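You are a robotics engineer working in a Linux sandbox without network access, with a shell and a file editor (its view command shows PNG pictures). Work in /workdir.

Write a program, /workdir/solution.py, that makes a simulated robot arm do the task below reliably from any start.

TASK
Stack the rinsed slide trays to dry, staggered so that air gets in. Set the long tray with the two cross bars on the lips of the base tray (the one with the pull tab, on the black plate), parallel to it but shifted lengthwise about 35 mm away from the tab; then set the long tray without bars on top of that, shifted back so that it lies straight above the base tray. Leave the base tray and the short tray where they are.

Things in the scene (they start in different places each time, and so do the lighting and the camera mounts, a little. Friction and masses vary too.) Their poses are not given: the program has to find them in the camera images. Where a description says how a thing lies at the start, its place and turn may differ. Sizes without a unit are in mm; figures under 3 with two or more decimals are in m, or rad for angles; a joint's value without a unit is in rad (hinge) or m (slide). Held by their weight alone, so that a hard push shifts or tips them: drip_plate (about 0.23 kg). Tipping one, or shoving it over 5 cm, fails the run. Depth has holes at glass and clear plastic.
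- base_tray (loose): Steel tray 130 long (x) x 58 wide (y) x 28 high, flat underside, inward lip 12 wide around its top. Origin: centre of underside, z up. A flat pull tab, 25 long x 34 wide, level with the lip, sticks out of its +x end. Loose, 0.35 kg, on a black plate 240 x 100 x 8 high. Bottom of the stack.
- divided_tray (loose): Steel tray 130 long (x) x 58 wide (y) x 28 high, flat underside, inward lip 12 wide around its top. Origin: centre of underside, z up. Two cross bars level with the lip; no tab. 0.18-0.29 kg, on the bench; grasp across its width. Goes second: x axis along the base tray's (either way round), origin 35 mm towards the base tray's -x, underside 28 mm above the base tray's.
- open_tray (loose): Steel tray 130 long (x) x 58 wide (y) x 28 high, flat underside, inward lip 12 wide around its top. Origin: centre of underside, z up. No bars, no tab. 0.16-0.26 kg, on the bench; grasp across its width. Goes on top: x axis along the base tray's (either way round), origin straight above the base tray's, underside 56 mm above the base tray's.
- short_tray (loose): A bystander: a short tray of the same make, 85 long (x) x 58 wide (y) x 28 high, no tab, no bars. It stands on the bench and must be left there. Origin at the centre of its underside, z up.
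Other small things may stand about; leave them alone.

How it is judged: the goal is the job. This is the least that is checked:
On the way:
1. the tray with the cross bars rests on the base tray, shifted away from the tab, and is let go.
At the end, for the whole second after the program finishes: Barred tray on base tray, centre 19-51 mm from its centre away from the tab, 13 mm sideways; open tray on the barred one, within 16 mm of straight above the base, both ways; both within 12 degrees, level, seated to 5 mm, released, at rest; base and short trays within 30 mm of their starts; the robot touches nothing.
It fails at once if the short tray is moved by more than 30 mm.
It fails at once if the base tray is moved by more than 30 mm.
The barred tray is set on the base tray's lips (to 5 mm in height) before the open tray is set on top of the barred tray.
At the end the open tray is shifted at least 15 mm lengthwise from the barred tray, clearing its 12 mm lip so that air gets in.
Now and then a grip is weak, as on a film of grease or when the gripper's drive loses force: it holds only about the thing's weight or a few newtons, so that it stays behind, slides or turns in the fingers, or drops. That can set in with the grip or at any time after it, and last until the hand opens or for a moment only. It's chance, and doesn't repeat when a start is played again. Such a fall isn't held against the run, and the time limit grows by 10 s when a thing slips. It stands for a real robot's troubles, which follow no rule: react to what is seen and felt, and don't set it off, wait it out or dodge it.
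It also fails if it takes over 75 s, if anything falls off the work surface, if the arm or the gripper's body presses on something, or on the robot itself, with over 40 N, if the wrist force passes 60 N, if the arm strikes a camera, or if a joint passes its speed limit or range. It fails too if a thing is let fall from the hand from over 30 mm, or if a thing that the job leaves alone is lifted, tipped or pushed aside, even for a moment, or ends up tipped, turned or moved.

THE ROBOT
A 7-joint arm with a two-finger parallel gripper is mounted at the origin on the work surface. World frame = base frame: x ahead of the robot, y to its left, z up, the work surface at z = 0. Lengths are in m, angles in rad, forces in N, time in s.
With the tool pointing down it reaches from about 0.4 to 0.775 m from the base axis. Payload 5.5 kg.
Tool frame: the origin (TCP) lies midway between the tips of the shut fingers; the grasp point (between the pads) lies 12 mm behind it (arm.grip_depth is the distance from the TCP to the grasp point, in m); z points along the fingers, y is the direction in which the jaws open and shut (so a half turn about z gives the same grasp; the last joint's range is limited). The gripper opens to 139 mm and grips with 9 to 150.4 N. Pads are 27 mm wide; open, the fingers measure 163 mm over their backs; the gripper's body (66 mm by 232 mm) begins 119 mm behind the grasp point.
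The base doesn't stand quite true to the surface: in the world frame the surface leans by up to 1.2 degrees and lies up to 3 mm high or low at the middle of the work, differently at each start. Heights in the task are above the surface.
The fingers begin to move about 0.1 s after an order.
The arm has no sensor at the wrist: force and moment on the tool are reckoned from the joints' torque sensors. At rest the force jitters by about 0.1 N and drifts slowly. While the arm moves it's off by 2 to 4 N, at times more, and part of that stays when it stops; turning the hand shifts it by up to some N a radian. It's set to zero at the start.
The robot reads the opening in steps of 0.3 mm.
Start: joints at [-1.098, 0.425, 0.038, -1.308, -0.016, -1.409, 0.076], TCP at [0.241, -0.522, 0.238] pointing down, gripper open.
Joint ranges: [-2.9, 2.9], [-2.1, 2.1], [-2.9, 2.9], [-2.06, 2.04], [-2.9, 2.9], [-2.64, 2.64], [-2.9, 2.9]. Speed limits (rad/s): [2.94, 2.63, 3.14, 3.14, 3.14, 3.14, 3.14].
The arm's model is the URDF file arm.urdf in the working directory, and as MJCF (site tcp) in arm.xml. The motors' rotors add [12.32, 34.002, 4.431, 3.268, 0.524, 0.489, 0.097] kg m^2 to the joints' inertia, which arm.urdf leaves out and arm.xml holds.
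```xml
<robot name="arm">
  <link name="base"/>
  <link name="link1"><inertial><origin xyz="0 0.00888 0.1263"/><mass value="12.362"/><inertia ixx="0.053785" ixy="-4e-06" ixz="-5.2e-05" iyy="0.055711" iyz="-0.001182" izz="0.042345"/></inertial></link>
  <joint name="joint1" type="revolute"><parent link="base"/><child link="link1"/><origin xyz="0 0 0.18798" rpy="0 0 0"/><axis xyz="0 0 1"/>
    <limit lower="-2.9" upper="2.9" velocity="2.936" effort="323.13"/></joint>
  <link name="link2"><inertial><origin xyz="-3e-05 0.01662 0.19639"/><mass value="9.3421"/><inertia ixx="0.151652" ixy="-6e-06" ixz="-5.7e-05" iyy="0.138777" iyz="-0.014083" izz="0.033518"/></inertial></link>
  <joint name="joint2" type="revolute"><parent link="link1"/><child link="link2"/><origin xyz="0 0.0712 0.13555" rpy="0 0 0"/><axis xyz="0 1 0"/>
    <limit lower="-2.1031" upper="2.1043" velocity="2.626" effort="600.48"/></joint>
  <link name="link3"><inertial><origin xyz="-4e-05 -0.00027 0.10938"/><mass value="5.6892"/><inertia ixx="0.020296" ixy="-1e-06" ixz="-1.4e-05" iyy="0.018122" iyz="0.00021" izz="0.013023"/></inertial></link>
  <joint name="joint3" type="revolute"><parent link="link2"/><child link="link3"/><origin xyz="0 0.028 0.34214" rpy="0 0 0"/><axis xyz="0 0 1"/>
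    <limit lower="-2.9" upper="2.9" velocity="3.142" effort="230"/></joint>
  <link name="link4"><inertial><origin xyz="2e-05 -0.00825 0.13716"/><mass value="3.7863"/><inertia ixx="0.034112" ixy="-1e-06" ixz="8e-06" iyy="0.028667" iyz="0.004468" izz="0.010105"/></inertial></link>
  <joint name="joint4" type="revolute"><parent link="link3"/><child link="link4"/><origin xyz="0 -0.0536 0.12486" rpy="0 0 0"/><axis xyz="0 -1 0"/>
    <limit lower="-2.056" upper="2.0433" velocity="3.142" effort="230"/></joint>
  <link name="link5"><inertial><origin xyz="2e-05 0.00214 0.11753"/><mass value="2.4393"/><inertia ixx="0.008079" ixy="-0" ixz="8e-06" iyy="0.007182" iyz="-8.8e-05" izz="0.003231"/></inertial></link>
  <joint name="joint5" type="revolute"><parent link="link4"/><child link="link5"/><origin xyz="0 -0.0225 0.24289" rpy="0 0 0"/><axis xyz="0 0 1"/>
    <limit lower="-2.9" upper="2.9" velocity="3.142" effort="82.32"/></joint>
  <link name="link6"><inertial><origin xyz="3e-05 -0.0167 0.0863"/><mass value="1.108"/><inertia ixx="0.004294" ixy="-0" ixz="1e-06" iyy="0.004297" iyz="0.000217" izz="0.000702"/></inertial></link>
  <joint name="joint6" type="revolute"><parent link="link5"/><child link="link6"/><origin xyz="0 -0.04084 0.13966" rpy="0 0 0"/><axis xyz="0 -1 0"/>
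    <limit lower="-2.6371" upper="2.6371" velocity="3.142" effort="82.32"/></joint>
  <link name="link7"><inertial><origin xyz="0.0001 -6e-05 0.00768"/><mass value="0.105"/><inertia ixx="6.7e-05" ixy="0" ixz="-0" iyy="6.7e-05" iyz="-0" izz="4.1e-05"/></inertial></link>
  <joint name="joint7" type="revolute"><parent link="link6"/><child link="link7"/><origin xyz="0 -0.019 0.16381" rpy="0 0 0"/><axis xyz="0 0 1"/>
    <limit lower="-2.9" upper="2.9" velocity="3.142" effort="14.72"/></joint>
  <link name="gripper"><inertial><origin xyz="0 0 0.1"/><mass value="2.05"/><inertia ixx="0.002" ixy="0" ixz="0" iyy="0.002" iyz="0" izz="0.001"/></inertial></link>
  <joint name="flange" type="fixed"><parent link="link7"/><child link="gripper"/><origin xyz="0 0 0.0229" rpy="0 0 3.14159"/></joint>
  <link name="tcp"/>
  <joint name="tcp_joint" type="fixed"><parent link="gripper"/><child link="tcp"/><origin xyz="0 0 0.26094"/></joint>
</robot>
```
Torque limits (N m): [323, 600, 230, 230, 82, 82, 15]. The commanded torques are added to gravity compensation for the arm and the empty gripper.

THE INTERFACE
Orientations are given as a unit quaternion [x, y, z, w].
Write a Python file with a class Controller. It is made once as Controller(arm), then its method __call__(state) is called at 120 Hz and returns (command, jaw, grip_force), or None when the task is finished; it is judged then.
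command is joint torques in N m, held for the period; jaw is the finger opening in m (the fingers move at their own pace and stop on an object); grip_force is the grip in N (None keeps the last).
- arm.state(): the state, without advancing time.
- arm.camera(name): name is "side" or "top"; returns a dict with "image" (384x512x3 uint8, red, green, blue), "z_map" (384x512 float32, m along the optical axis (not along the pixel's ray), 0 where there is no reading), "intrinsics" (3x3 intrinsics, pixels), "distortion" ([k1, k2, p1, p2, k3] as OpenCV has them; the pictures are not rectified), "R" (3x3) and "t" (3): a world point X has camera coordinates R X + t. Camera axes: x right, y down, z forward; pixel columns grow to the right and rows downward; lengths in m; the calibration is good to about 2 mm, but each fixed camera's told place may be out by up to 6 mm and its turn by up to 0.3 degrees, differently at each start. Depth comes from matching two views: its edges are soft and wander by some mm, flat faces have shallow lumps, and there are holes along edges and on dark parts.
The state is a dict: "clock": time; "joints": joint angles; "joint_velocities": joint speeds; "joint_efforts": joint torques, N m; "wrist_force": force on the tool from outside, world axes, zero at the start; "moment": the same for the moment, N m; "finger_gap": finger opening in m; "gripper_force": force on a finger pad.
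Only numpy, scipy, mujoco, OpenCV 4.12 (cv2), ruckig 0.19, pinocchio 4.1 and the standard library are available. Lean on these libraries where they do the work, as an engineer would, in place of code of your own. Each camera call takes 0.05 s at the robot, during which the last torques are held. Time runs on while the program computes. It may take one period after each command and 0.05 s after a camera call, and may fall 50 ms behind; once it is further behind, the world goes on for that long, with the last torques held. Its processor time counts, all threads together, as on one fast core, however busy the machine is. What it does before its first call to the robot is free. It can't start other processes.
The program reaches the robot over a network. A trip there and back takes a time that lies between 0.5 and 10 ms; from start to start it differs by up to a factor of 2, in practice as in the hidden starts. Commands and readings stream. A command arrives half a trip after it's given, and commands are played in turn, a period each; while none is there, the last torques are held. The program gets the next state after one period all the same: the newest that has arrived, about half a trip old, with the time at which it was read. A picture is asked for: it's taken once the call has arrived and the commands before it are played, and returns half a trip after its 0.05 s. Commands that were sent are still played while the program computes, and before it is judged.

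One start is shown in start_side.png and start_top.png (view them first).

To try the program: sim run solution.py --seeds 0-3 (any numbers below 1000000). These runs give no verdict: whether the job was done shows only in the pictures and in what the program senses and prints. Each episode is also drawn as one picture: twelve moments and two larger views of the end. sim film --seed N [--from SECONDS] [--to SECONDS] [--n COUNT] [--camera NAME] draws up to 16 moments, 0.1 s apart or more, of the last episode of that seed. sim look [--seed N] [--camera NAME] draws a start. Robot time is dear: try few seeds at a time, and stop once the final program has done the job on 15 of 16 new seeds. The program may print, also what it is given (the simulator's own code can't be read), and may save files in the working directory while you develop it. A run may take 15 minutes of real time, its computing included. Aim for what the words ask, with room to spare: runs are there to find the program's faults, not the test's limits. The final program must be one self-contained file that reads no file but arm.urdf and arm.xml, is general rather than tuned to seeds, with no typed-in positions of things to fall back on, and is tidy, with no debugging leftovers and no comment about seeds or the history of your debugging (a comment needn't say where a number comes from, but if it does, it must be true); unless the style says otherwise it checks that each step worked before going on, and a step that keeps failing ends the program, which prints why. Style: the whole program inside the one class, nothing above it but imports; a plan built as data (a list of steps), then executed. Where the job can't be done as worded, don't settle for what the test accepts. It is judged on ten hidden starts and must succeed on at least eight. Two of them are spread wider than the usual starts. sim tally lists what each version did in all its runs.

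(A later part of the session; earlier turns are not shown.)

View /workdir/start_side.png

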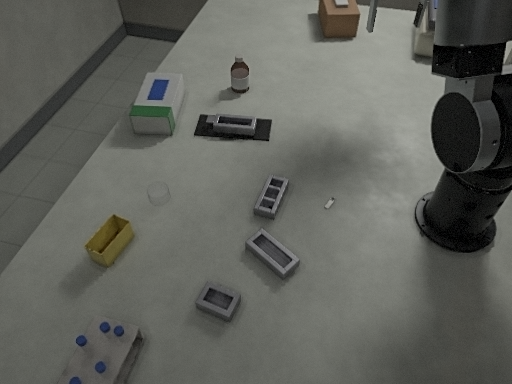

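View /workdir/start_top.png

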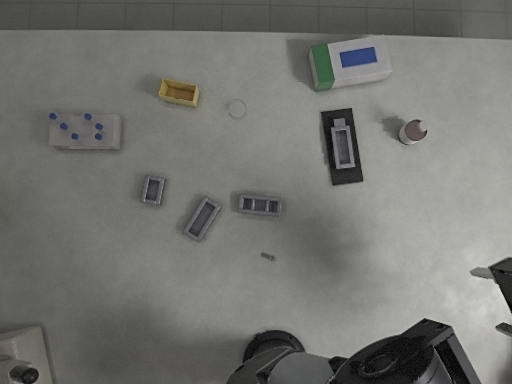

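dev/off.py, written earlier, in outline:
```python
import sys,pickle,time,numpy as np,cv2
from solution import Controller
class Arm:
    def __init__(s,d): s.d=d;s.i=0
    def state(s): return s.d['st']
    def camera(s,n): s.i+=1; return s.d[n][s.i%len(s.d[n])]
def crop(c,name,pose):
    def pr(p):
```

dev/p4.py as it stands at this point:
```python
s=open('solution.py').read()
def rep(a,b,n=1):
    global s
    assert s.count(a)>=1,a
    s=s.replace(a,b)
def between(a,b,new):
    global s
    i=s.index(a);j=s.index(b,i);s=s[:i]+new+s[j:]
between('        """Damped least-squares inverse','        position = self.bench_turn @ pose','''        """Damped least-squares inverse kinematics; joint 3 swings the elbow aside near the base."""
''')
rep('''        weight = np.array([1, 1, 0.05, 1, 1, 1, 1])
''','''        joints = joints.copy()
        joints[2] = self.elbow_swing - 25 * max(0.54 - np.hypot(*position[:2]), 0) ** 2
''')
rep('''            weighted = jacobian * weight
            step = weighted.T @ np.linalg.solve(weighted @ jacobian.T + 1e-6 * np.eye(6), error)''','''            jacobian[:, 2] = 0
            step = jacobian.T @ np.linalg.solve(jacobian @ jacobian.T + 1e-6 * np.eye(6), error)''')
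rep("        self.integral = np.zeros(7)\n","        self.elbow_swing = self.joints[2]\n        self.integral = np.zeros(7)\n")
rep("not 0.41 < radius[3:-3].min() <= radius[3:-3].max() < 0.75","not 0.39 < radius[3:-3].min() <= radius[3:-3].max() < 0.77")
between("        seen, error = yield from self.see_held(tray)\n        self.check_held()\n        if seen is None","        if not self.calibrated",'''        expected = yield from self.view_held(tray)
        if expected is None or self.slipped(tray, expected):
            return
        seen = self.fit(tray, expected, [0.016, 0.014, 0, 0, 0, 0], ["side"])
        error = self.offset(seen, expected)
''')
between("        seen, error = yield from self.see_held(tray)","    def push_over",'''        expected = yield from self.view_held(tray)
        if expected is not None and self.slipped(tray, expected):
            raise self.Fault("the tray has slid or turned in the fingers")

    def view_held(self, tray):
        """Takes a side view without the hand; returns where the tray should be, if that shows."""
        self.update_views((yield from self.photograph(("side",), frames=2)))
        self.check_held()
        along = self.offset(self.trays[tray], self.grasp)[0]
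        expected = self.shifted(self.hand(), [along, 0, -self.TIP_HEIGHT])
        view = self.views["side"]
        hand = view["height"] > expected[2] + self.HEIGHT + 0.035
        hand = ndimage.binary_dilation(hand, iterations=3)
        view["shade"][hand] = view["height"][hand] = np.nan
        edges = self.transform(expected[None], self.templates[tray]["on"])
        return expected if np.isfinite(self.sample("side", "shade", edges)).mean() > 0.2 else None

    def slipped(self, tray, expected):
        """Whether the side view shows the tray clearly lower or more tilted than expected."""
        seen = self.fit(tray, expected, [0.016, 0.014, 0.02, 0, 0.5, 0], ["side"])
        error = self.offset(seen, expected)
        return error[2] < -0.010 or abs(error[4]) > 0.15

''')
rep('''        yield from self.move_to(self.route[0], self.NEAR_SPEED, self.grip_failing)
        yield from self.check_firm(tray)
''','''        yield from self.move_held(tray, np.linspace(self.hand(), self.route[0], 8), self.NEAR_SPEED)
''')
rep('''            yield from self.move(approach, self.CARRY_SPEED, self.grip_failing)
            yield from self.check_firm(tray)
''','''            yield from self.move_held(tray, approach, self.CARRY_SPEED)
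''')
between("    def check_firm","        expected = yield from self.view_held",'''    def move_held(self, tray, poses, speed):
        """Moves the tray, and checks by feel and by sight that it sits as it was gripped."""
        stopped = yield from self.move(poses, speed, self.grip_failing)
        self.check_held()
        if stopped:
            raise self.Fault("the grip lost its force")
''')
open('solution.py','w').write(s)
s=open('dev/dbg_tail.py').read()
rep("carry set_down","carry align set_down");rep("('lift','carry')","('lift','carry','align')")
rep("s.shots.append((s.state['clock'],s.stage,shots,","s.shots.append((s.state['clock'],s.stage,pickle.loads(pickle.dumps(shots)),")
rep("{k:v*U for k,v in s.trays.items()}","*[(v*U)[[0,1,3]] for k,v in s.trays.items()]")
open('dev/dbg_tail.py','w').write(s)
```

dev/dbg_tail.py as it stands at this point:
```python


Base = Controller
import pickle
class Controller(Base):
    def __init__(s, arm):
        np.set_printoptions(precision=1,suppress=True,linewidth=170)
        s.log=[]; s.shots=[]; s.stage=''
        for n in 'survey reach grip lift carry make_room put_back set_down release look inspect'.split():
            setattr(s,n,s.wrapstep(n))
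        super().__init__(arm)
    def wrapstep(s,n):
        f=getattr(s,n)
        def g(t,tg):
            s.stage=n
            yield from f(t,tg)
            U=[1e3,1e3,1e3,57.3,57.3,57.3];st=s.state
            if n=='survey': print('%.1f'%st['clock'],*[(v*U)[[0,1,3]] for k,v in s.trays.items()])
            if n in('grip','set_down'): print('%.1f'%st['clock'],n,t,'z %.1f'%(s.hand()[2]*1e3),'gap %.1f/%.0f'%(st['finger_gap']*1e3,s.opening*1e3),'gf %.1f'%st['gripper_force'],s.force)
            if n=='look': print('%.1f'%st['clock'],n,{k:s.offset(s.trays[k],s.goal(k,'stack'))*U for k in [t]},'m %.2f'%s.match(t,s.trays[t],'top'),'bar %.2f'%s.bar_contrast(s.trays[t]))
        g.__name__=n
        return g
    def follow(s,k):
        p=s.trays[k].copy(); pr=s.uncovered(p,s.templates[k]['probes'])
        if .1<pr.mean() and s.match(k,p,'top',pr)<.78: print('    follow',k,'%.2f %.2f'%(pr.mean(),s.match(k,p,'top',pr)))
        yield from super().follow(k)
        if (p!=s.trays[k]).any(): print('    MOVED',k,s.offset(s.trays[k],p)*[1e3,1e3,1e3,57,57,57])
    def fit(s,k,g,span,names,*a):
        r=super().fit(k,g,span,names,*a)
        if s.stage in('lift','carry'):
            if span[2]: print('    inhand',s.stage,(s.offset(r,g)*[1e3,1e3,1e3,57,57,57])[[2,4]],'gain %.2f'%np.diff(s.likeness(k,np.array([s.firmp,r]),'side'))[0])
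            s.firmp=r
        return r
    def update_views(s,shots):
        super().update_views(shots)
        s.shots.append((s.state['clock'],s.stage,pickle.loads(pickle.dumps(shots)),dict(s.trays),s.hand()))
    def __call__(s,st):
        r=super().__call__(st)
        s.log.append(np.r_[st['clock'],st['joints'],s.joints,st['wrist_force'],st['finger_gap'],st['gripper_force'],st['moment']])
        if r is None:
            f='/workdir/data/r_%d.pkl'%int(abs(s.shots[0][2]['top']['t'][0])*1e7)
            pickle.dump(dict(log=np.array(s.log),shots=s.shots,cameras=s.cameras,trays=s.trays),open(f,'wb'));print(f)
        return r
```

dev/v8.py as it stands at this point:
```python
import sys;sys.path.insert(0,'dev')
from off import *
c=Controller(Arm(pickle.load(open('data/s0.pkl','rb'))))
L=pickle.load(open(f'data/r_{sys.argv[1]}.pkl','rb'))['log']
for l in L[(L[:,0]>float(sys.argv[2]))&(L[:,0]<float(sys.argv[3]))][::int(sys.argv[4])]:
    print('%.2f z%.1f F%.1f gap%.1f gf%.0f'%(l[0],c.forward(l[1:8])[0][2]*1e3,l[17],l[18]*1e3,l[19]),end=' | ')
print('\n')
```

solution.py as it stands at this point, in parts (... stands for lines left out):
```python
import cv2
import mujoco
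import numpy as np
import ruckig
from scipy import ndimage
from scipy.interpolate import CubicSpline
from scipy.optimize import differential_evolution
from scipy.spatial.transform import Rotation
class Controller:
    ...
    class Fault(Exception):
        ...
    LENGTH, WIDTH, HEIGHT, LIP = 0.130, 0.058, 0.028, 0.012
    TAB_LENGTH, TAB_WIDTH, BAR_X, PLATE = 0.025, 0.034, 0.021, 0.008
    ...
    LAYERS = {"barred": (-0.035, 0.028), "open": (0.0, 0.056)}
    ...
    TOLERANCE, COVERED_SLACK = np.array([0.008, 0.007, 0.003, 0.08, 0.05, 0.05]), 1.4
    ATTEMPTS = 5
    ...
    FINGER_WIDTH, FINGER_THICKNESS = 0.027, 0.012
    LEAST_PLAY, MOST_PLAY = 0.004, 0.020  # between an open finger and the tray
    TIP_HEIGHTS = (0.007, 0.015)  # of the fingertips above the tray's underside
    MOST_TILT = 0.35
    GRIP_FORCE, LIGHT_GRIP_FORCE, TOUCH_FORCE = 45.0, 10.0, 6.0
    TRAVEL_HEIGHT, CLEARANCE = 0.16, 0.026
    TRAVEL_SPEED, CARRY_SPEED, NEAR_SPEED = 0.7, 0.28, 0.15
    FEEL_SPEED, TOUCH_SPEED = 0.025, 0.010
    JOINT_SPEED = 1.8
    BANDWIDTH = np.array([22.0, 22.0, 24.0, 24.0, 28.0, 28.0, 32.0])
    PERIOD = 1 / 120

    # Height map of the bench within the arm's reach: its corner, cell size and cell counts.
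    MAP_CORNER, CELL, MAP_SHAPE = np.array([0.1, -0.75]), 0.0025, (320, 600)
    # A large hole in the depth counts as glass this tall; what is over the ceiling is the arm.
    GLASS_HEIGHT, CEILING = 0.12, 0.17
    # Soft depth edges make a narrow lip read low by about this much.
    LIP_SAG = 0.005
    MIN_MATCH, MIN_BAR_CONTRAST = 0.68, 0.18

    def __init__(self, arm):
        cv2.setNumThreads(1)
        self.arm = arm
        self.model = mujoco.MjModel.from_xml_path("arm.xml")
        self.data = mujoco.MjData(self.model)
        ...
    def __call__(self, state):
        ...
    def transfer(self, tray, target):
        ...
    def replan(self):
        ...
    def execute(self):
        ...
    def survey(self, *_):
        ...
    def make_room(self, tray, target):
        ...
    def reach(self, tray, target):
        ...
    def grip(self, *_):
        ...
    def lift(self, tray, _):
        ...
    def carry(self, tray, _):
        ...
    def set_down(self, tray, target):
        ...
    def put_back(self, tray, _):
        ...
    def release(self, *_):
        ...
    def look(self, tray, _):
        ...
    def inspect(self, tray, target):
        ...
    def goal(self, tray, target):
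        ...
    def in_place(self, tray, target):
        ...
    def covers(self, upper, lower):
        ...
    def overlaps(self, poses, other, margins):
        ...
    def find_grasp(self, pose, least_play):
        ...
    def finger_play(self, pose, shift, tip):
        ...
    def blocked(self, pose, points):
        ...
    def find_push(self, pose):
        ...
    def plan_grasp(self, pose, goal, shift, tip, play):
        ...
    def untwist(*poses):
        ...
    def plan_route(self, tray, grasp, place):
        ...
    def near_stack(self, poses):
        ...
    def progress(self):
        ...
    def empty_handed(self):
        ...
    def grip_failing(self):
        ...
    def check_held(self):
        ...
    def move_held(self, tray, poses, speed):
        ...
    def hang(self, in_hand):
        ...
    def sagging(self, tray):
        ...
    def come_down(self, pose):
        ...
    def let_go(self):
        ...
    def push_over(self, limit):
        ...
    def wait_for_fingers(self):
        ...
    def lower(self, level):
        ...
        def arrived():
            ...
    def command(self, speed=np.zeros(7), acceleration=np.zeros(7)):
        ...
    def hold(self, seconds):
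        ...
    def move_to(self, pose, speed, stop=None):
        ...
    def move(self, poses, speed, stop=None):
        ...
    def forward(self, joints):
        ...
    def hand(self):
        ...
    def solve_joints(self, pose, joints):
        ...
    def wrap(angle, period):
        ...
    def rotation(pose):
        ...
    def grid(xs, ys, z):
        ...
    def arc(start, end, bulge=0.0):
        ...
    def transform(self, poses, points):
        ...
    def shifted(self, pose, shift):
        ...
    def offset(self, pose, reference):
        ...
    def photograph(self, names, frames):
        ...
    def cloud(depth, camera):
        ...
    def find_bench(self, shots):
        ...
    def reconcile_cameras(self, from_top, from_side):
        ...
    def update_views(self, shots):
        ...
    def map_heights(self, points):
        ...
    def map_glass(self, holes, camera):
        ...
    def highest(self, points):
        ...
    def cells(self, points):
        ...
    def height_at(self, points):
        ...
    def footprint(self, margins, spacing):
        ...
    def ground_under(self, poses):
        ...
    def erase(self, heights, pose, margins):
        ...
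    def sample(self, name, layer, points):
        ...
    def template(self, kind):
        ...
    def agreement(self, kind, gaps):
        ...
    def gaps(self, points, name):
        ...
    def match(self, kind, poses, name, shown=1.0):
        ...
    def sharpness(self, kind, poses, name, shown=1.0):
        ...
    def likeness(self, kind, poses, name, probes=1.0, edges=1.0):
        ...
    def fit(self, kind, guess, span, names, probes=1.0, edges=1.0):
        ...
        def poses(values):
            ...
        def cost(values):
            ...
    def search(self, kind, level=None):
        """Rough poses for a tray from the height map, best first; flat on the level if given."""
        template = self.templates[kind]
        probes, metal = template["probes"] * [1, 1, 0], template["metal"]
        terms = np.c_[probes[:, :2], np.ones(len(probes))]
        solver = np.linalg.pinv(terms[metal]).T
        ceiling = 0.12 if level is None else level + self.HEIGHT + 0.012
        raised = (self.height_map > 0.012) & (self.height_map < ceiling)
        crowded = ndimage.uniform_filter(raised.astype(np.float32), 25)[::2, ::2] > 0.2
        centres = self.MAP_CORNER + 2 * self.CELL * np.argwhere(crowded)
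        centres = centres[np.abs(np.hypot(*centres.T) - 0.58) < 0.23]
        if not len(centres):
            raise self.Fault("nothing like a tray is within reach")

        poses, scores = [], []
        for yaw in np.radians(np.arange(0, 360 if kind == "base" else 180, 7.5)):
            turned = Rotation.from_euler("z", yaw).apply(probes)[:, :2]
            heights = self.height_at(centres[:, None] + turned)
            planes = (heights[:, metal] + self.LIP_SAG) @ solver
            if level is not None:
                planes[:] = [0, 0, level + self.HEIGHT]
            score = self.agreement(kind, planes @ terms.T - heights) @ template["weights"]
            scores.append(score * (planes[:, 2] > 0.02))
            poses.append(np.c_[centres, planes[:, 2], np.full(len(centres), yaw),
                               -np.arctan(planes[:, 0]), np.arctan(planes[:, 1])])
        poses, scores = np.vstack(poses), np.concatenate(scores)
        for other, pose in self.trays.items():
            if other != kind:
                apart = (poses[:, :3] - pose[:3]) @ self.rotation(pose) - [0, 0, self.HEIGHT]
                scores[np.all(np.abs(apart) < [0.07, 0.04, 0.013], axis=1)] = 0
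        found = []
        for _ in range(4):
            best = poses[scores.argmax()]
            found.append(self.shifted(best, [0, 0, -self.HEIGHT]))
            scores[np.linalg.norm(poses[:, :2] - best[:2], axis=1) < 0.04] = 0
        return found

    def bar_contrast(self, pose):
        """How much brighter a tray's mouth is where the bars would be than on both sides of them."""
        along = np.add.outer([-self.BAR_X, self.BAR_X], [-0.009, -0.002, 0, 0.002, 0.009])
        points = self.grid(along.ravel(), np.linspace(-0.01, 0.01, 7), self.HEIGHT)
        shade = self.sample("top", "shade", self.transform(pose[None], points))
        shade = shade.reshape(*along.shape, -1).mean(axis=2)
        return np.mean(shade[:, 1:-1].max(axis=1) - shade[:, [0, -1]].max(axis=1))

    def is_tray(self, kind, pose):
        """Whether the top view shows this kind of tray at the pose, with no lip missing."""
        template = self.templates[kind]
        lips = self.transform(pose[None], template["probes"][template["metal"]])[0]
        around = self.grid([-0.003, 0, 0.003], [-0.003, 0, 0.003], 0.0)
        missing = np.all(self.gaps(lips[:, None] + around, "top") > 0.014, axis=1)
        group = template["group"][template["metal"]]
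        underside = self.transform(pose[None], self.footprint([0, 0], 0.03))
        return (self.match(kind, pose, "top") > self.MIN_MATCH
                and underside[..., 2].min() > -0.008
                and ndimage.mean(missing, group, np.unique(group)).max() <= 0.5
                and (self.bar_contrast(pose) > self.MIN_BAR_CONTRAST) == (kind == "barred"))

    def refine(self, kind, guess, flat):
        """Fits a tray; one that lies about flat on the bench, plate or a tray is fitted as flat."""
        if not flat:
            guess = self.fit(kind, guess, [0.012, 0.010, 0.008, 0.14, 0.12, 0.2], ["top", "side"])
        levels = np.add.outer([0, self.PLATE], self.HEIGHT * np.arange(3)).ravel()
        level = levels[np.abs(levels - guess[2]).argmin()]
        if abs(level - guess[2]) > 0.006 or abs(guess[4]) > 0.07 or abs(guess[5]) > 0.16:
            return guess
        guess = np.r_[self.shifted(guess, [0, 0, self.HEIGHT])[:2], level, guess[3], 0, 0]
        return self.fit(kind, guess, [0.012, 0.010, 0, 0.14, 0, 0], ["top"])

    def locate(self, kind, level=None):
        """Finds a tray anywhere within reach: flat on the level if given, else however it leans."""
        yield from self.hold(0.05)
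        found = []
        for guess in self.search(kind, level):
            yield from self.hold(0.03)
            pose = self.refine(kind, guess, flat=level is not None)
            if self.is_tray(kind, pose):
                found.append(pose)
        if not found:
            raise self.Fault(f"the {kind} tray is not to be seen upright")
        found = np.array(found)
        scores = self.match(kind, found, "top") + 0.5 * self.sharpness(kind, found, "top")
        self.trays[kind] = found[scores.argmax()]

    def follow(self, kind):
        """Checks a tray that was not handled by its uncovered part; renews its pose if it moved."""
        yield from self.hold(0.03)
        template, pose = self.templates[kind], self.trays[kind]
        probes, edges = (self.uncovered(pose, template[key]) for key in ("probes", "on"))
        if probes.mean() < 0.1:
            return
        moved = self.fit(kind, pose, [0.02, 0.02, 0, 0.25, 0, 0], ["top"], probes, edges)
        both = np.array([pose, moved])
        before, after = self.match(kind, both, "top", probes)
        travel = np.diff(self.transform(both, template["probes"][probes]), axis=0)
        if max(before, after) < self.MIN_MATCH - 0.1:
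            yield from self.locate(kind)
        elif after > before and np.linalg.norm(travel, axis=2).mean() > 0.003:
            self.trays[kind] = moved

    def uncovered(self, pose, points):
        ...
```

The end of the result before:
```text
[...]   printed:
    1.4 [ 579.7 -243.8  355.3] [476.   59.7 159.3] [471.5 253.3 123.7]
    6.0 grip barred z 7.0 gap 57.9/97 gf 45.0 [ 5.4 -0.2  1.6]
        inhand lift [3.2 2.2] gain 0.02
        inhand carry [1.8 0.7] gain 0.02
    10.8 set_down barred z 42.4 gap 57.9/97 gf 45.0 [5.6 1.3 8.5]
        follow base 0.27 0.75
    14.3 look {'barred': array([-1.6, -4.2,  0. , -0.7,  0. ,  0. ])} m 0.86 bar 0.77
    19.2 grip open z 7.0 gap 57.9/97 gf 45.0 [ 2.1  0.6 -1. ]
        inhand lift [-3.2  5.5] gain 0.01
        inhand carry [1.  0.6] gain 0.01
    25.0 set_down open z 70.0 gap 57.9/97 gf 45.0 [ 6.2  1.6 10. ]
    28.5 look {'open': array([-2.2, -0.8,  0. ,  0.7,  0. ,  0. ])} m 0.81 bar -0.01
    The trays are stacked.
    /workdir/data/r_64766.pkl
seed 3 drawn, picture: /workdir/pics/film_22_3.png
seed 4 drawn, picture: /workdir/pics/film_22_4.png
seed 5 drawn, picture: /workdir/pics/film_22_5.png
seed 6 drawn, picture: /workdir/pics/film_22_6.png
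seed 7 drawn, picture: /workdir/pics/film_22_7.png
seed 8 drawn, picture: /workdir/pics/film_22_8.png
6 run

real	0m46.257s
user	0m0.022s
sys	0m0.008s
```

```bash
cd /workdir; cat dev/hdr.py > dev/p6.py; cat >> dev/p6.py <<'E'
rep("MIN_MATCH, MIN_BAR_CONTRAST = 0.68, 0.18","MIN_SUPPORT, MIN_PART_SUPPORT, MIN_BAR_CONTRAST = 0.75, 0.35, 0.18")
between("    def is_tray(","    def refine(",'''    def support(self, kind, pose):
        """How well (0 to 1) the top view bears out each probe, allowing for wandering edges."""
        probes = self.transform(pose[None], self.templates[kind]["probes"])
        around = self.grid([-0.004, 0, 0.004], [-0.004, 0, 0.004], 0.0)
        return self.agreement(kind, self.gaps(probes + around[:, None], "top")).max(axis=0)

    def is_tray(self, kind, pose):
        """Whether this kind of tray can be at the pose and is seen there, with no lip missing."""
        template = self.templates[kind]
        support = self.support(kind, pose)
        parts = np.unique(template["group"][template["metal"]])
        underside = self.transform(pose[None], self.footprint([0, 0], 0.03))
        return (support @ template["weights"] > self.MIN_SUPPORT
                and ndimage.mean(support, template["group"], parts).min() > self.MIN_PART_SUPPORT
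                and (self.bar_contrast(pose) > self.MIN_BAR_CONTRAST) == (kind == "barred")
                and underside[..., 2].min() > -0.008
                and not self.taken(kind, self.shifted(pose, [0, 0, self.HEIGHT])[None, :3])[0])

    def taken(self, kind, centres):
        """Which centres for a tray's mouth are ruled out by the other trays being there."""
        taken = np.zeros(len(centres), bool)
        for other, pose in self.trays.items():
            if other != kind:
                apart = (centres - pose[:3]) @ self.rotation(pose) - [0, 0, self.HEIGHT]
                taken |= np.all(np.abs(apart) < [0.07, 0.04, 0.015], axis=1)
        return taken

''')
between("        for other, pose in self.trays.items():\n            if other != kind:\n                apart = (poses","        found = []",'''        scores[self.taken(kind, poses[:, :3])] = 0
''')
rep('''        before, after = self.match(kind, both, "top", probes)
''','''        before, after = (self.support(kind, p)[probes].mean() for p in both)
''')
rep("self.MIN_MATCH - 0.1","self.MIN_SUPPORT - 0.1")
rep("elif after > before and","elif after > before + 0.02 and")
rep("        ceiling = 0.12 if level","        ceiling = self.CEILING if level")
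open('solution.py','w').write(s)
s=open('dev/dbg_tail.py').read()
rep("s.match(k,p,'top',pr)<.78","s.support(k,p)[pr].mean()<.85");rep("s.match(k,p,'top',pr)","s.support(k,p)[pr].mean()")
rep("s.match(t,s.trays[t],'top')","(s.support(t,s.trays[t])@s.templates[t]['weights'])")
rep("if span[2]: print","if span[2] and np.diff(s.likeness(k,np.array([s.firmp,r]),'side'))[0]>.04: print")
open('dev/dbg_tail.py','w').write(s)
E
python3 dev/p6.py; OMP_NUM_THREADS=1 python3 dev/off.py | grep -o '6dof.*' | paste - - -
cat > dev/v9.py <<'E'
import sys,glob;sys.path.insert(0,'dev')
from off import *
from scipy import ndimage
for f in sorted(glob.glob('data/r_*')):
  r=pickle.load(open(f,'rb'))
  c=Controller(Arm(pickle.load(open('data/s0.pkl','rb'))));c.cameras=r['cameras']
  L=[x for x in r['shots'] if x[1]=='look']
  for k,(t,st,sh,tr,hand) in (('barred',L[0]),('open',L[0]),('open',L[-1])):
    c.update_views(sh);c.trays=dict(tr);tp=c.templates[k];o=[]
    for q in c.search(k):
        p=c.refine(k,q,False);s=c.support(k,p)
        o.append('%s %.2f %.2f z%3.0f'%('Y' if c.is_tray(k,p) else '-',s@tp['weights'],ndimage.mean(s,tp['group'],np.unique(tp['group'][tp['metal']])).min(),p[2]*1e3))
    print(f[7:-4],k[:4],' | '.join(o))
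E
OMP_NUM_THREADS=1 python3 dev/v9.py
```

```text
6dof [ 0.2 -0.   0.   0.   0.   0. ] 0.35	6dof [-0.4 -0.1  0.   0.   0.   0. ] 0.22	6dof [ 0.2  0.   0.  -0.2  0.   0. ] 0.26
6dof [0.  0.  0.  0.1 0.  0. ] 0.31	6dof [-0.   0.3  0.   0.5  0.   0. ] 0.26	6dof [-0.2 -0.1  0.  -0.4  0.   0. ] 0.26
6dof [ 0.   0.1  0.  -0.   0.   0. ] 0.3	6dof [ 0.1 -0.1  0.   0.2  0.   0. ] 0.28	6dof [-0.1 -0.   0.  -0.1  0.   0. ] 0.25
6dof [ 0.2 -0.1  0.  -0.1  0.   0. ] 0.3	6dof [-0.2  0.   0.   0.   0.   0. ] 0.27	6dof [-0.2 -0.   0.  -0.   0.   0. ] 0.31
6dof [ 0.5 -0.2  0.   0.2  0.   0. ] 0.28	6dof [-0.1  0.   0.  -0.2  0.   0. ] 0.27	6dof [-0.2  0.2  0.   0.2  0.   0. ] 0.26
6dof [-0.1 -0.1  0.   0.   0.   0. ] 0.28	6dof [-0.  -0.   0.   0.3  0.   0. ] 0.24	6dof [ 0.2 -0.   0.   0.   0.   0. ] 0.25
6dof [-0.1 -0.1  0.   0.1  0.   0. ] 0.26	6dof [ 0.1  0.1  0.  -0.   0.   0. ] 0.26	6dof [ 0.1 -0.1  0.  -0.1  0.   0. ] 0.28
6dof [ 0.1 -0.1  0.  -0.3  0.   0. ] 0.31	6dof [0.  0.1 0.  0.2 0.  0. ] 0.25	6dof [ 0.   0.   0.  -0.2  0.   0. ] 0.27
169129 barr Y 0.96 0.85 z 36 | - 0.81 0.30 z 20 | - 0.83 0.77 z 23 | - 0.73 0.23 z 15
169129 open Y 0.99 0.97 z  0 | - 0.96 0.85 z 36 | - 0.83 0.20 z 19 | - 0.82 0.76 z 23
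169129 open Y 0.96 0.88 z 64 | - 0.70 0.00 z 39 | - 0.74 0.53 z-10 | - 0.80 0.61 z 19
193523 barr Y 0.99 0.95 z 36 | - 0.76 0.23 z  9 | - 0.82 0.76 z 23 | - 0.81 0.49 z 11
193523 open Y 0.99 0.98 z  0 | - 0.99 0.95 z 36 | - 0.75 0.02 z 12 | - 0.77 0.10 z 33
193523 open Y 0.94 0.71 z 64 | - 0.74 0.31 z 42 | - 0.87 0.83 z 22 | - 0.82 0.62 z 23
298501 barr Y 0.97 0.81 z 36 | - 0.81 0.50 z 20 | - 0.68 0.01 z 24 | - 0.69 0.15 z  4
298501 open Y 0.99 0.96 z  0 | - 0.97 0.81 z 36 | Y 0.82 0.48 z 20 | - 0.68 0.01 z 24
298501 open Y 0.98 0.93 z 64 | - 0.63 0.02 z 35 | - 0.73 0.00 z 34 | - 0.72 0.01 z 30
345835 barr Y 1.00 0.99 z 36 | - 0.78 0.30 z 12 | - 0.85 0.72 z 10 | - 0.75 0.26 z  4
345835 open Y 0.97 0.88 z  0 | - 1.00 0.99 z 36 | - 0.78 0.20 z 15 | - 0.86 0.84 z  5
345835 open Y 0.96 0.89 z 64 | - 0.56 0.00 z 42 | - 0.81 0.18 z 25 | - 0.82 0.67 z 13
376292 barr Y 0.99 0.93 z 36 | - 0.82 0.69 z 23 | - 0.86 0.43 z 12 | - 0.85 0.63 z 12
376292 open - 0.99 0.93 z 36 | Y 0.98 0.95 z  0 | - 0.82 0.70 z 23 | - 0.66 0.02 z 17
376292 open Y 0.97 0.87 z 64 | - 0.45 0.00 z 22 | - 0.85 0.86 z 15 | - 0.72 0.06 z  8
395917 barr Y 0.96 0.87 z 36 | - 0.79 0.01 z  0 | - 0.81 0.13 z -3 | - 0.89 0.58 z 17
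395917 open Y 0.96 0.77 z  0 | - 0.97 0.88 z 36 | - 0.79 0.01 z  0 | - 0.82 0.15 z -4
395917 open Y 0.94 0.79 z 64 | - 0.79 0.14 z -3 | - 0.81 0.19 z -3 | - 0.84 0.83 z 15
401374 barr Y 0.96 0.84 z 36 | - 0.88 0.52 z 21 | - 0.67 0.13 z 17 | - 0.75 0.59 z -2
401374 open Y 0.99 0.98 z  0 | - 0.96 0.85 z 36 | - 0.76 0.49 z 14 | - 0.64 0.03 z 17
401374 open Y 0.92 0.70 z 64 | - 0.58 0.00 z 37 | - 0.84 0.62 z 13 | - 0.58 0.00 z 27
511891 barr Y 0.99 0.96 z 36 | Y 0.93 0.77 z 27 | - 0.73 0.22 z 16 | - 0.77 0.59 z  1
511891 open Y 1.00 0.98 z  0 | - 0.99 0.97 z 36 | - 0.94 0.84 z 26 | - 0.76 0.28 z 15
511891 open Y 0.95 0.86 z 64 | - 0.86 0.50 z -4 | - 0.44 0.00 z 40 | - 0.73 0.01 z 17
64766 barr Y 0.98 0.93 z 36 | - 0.85 0.48 z 19 | - 0.75 0.14 z 16 | - 0.79 0.42 z 33
64766 open - 0.98 0.94 z 36 | Y 0.97 0.87 z  0 | - 0.80 0.14 z 19 | - 0.70 0.02 z 28
64766 open Y 0.93 0.63 z 64 | - 0.54 0.00 z 43 | - 0.65 0.14 z 22 | - 0.83 0.61 z 25
```

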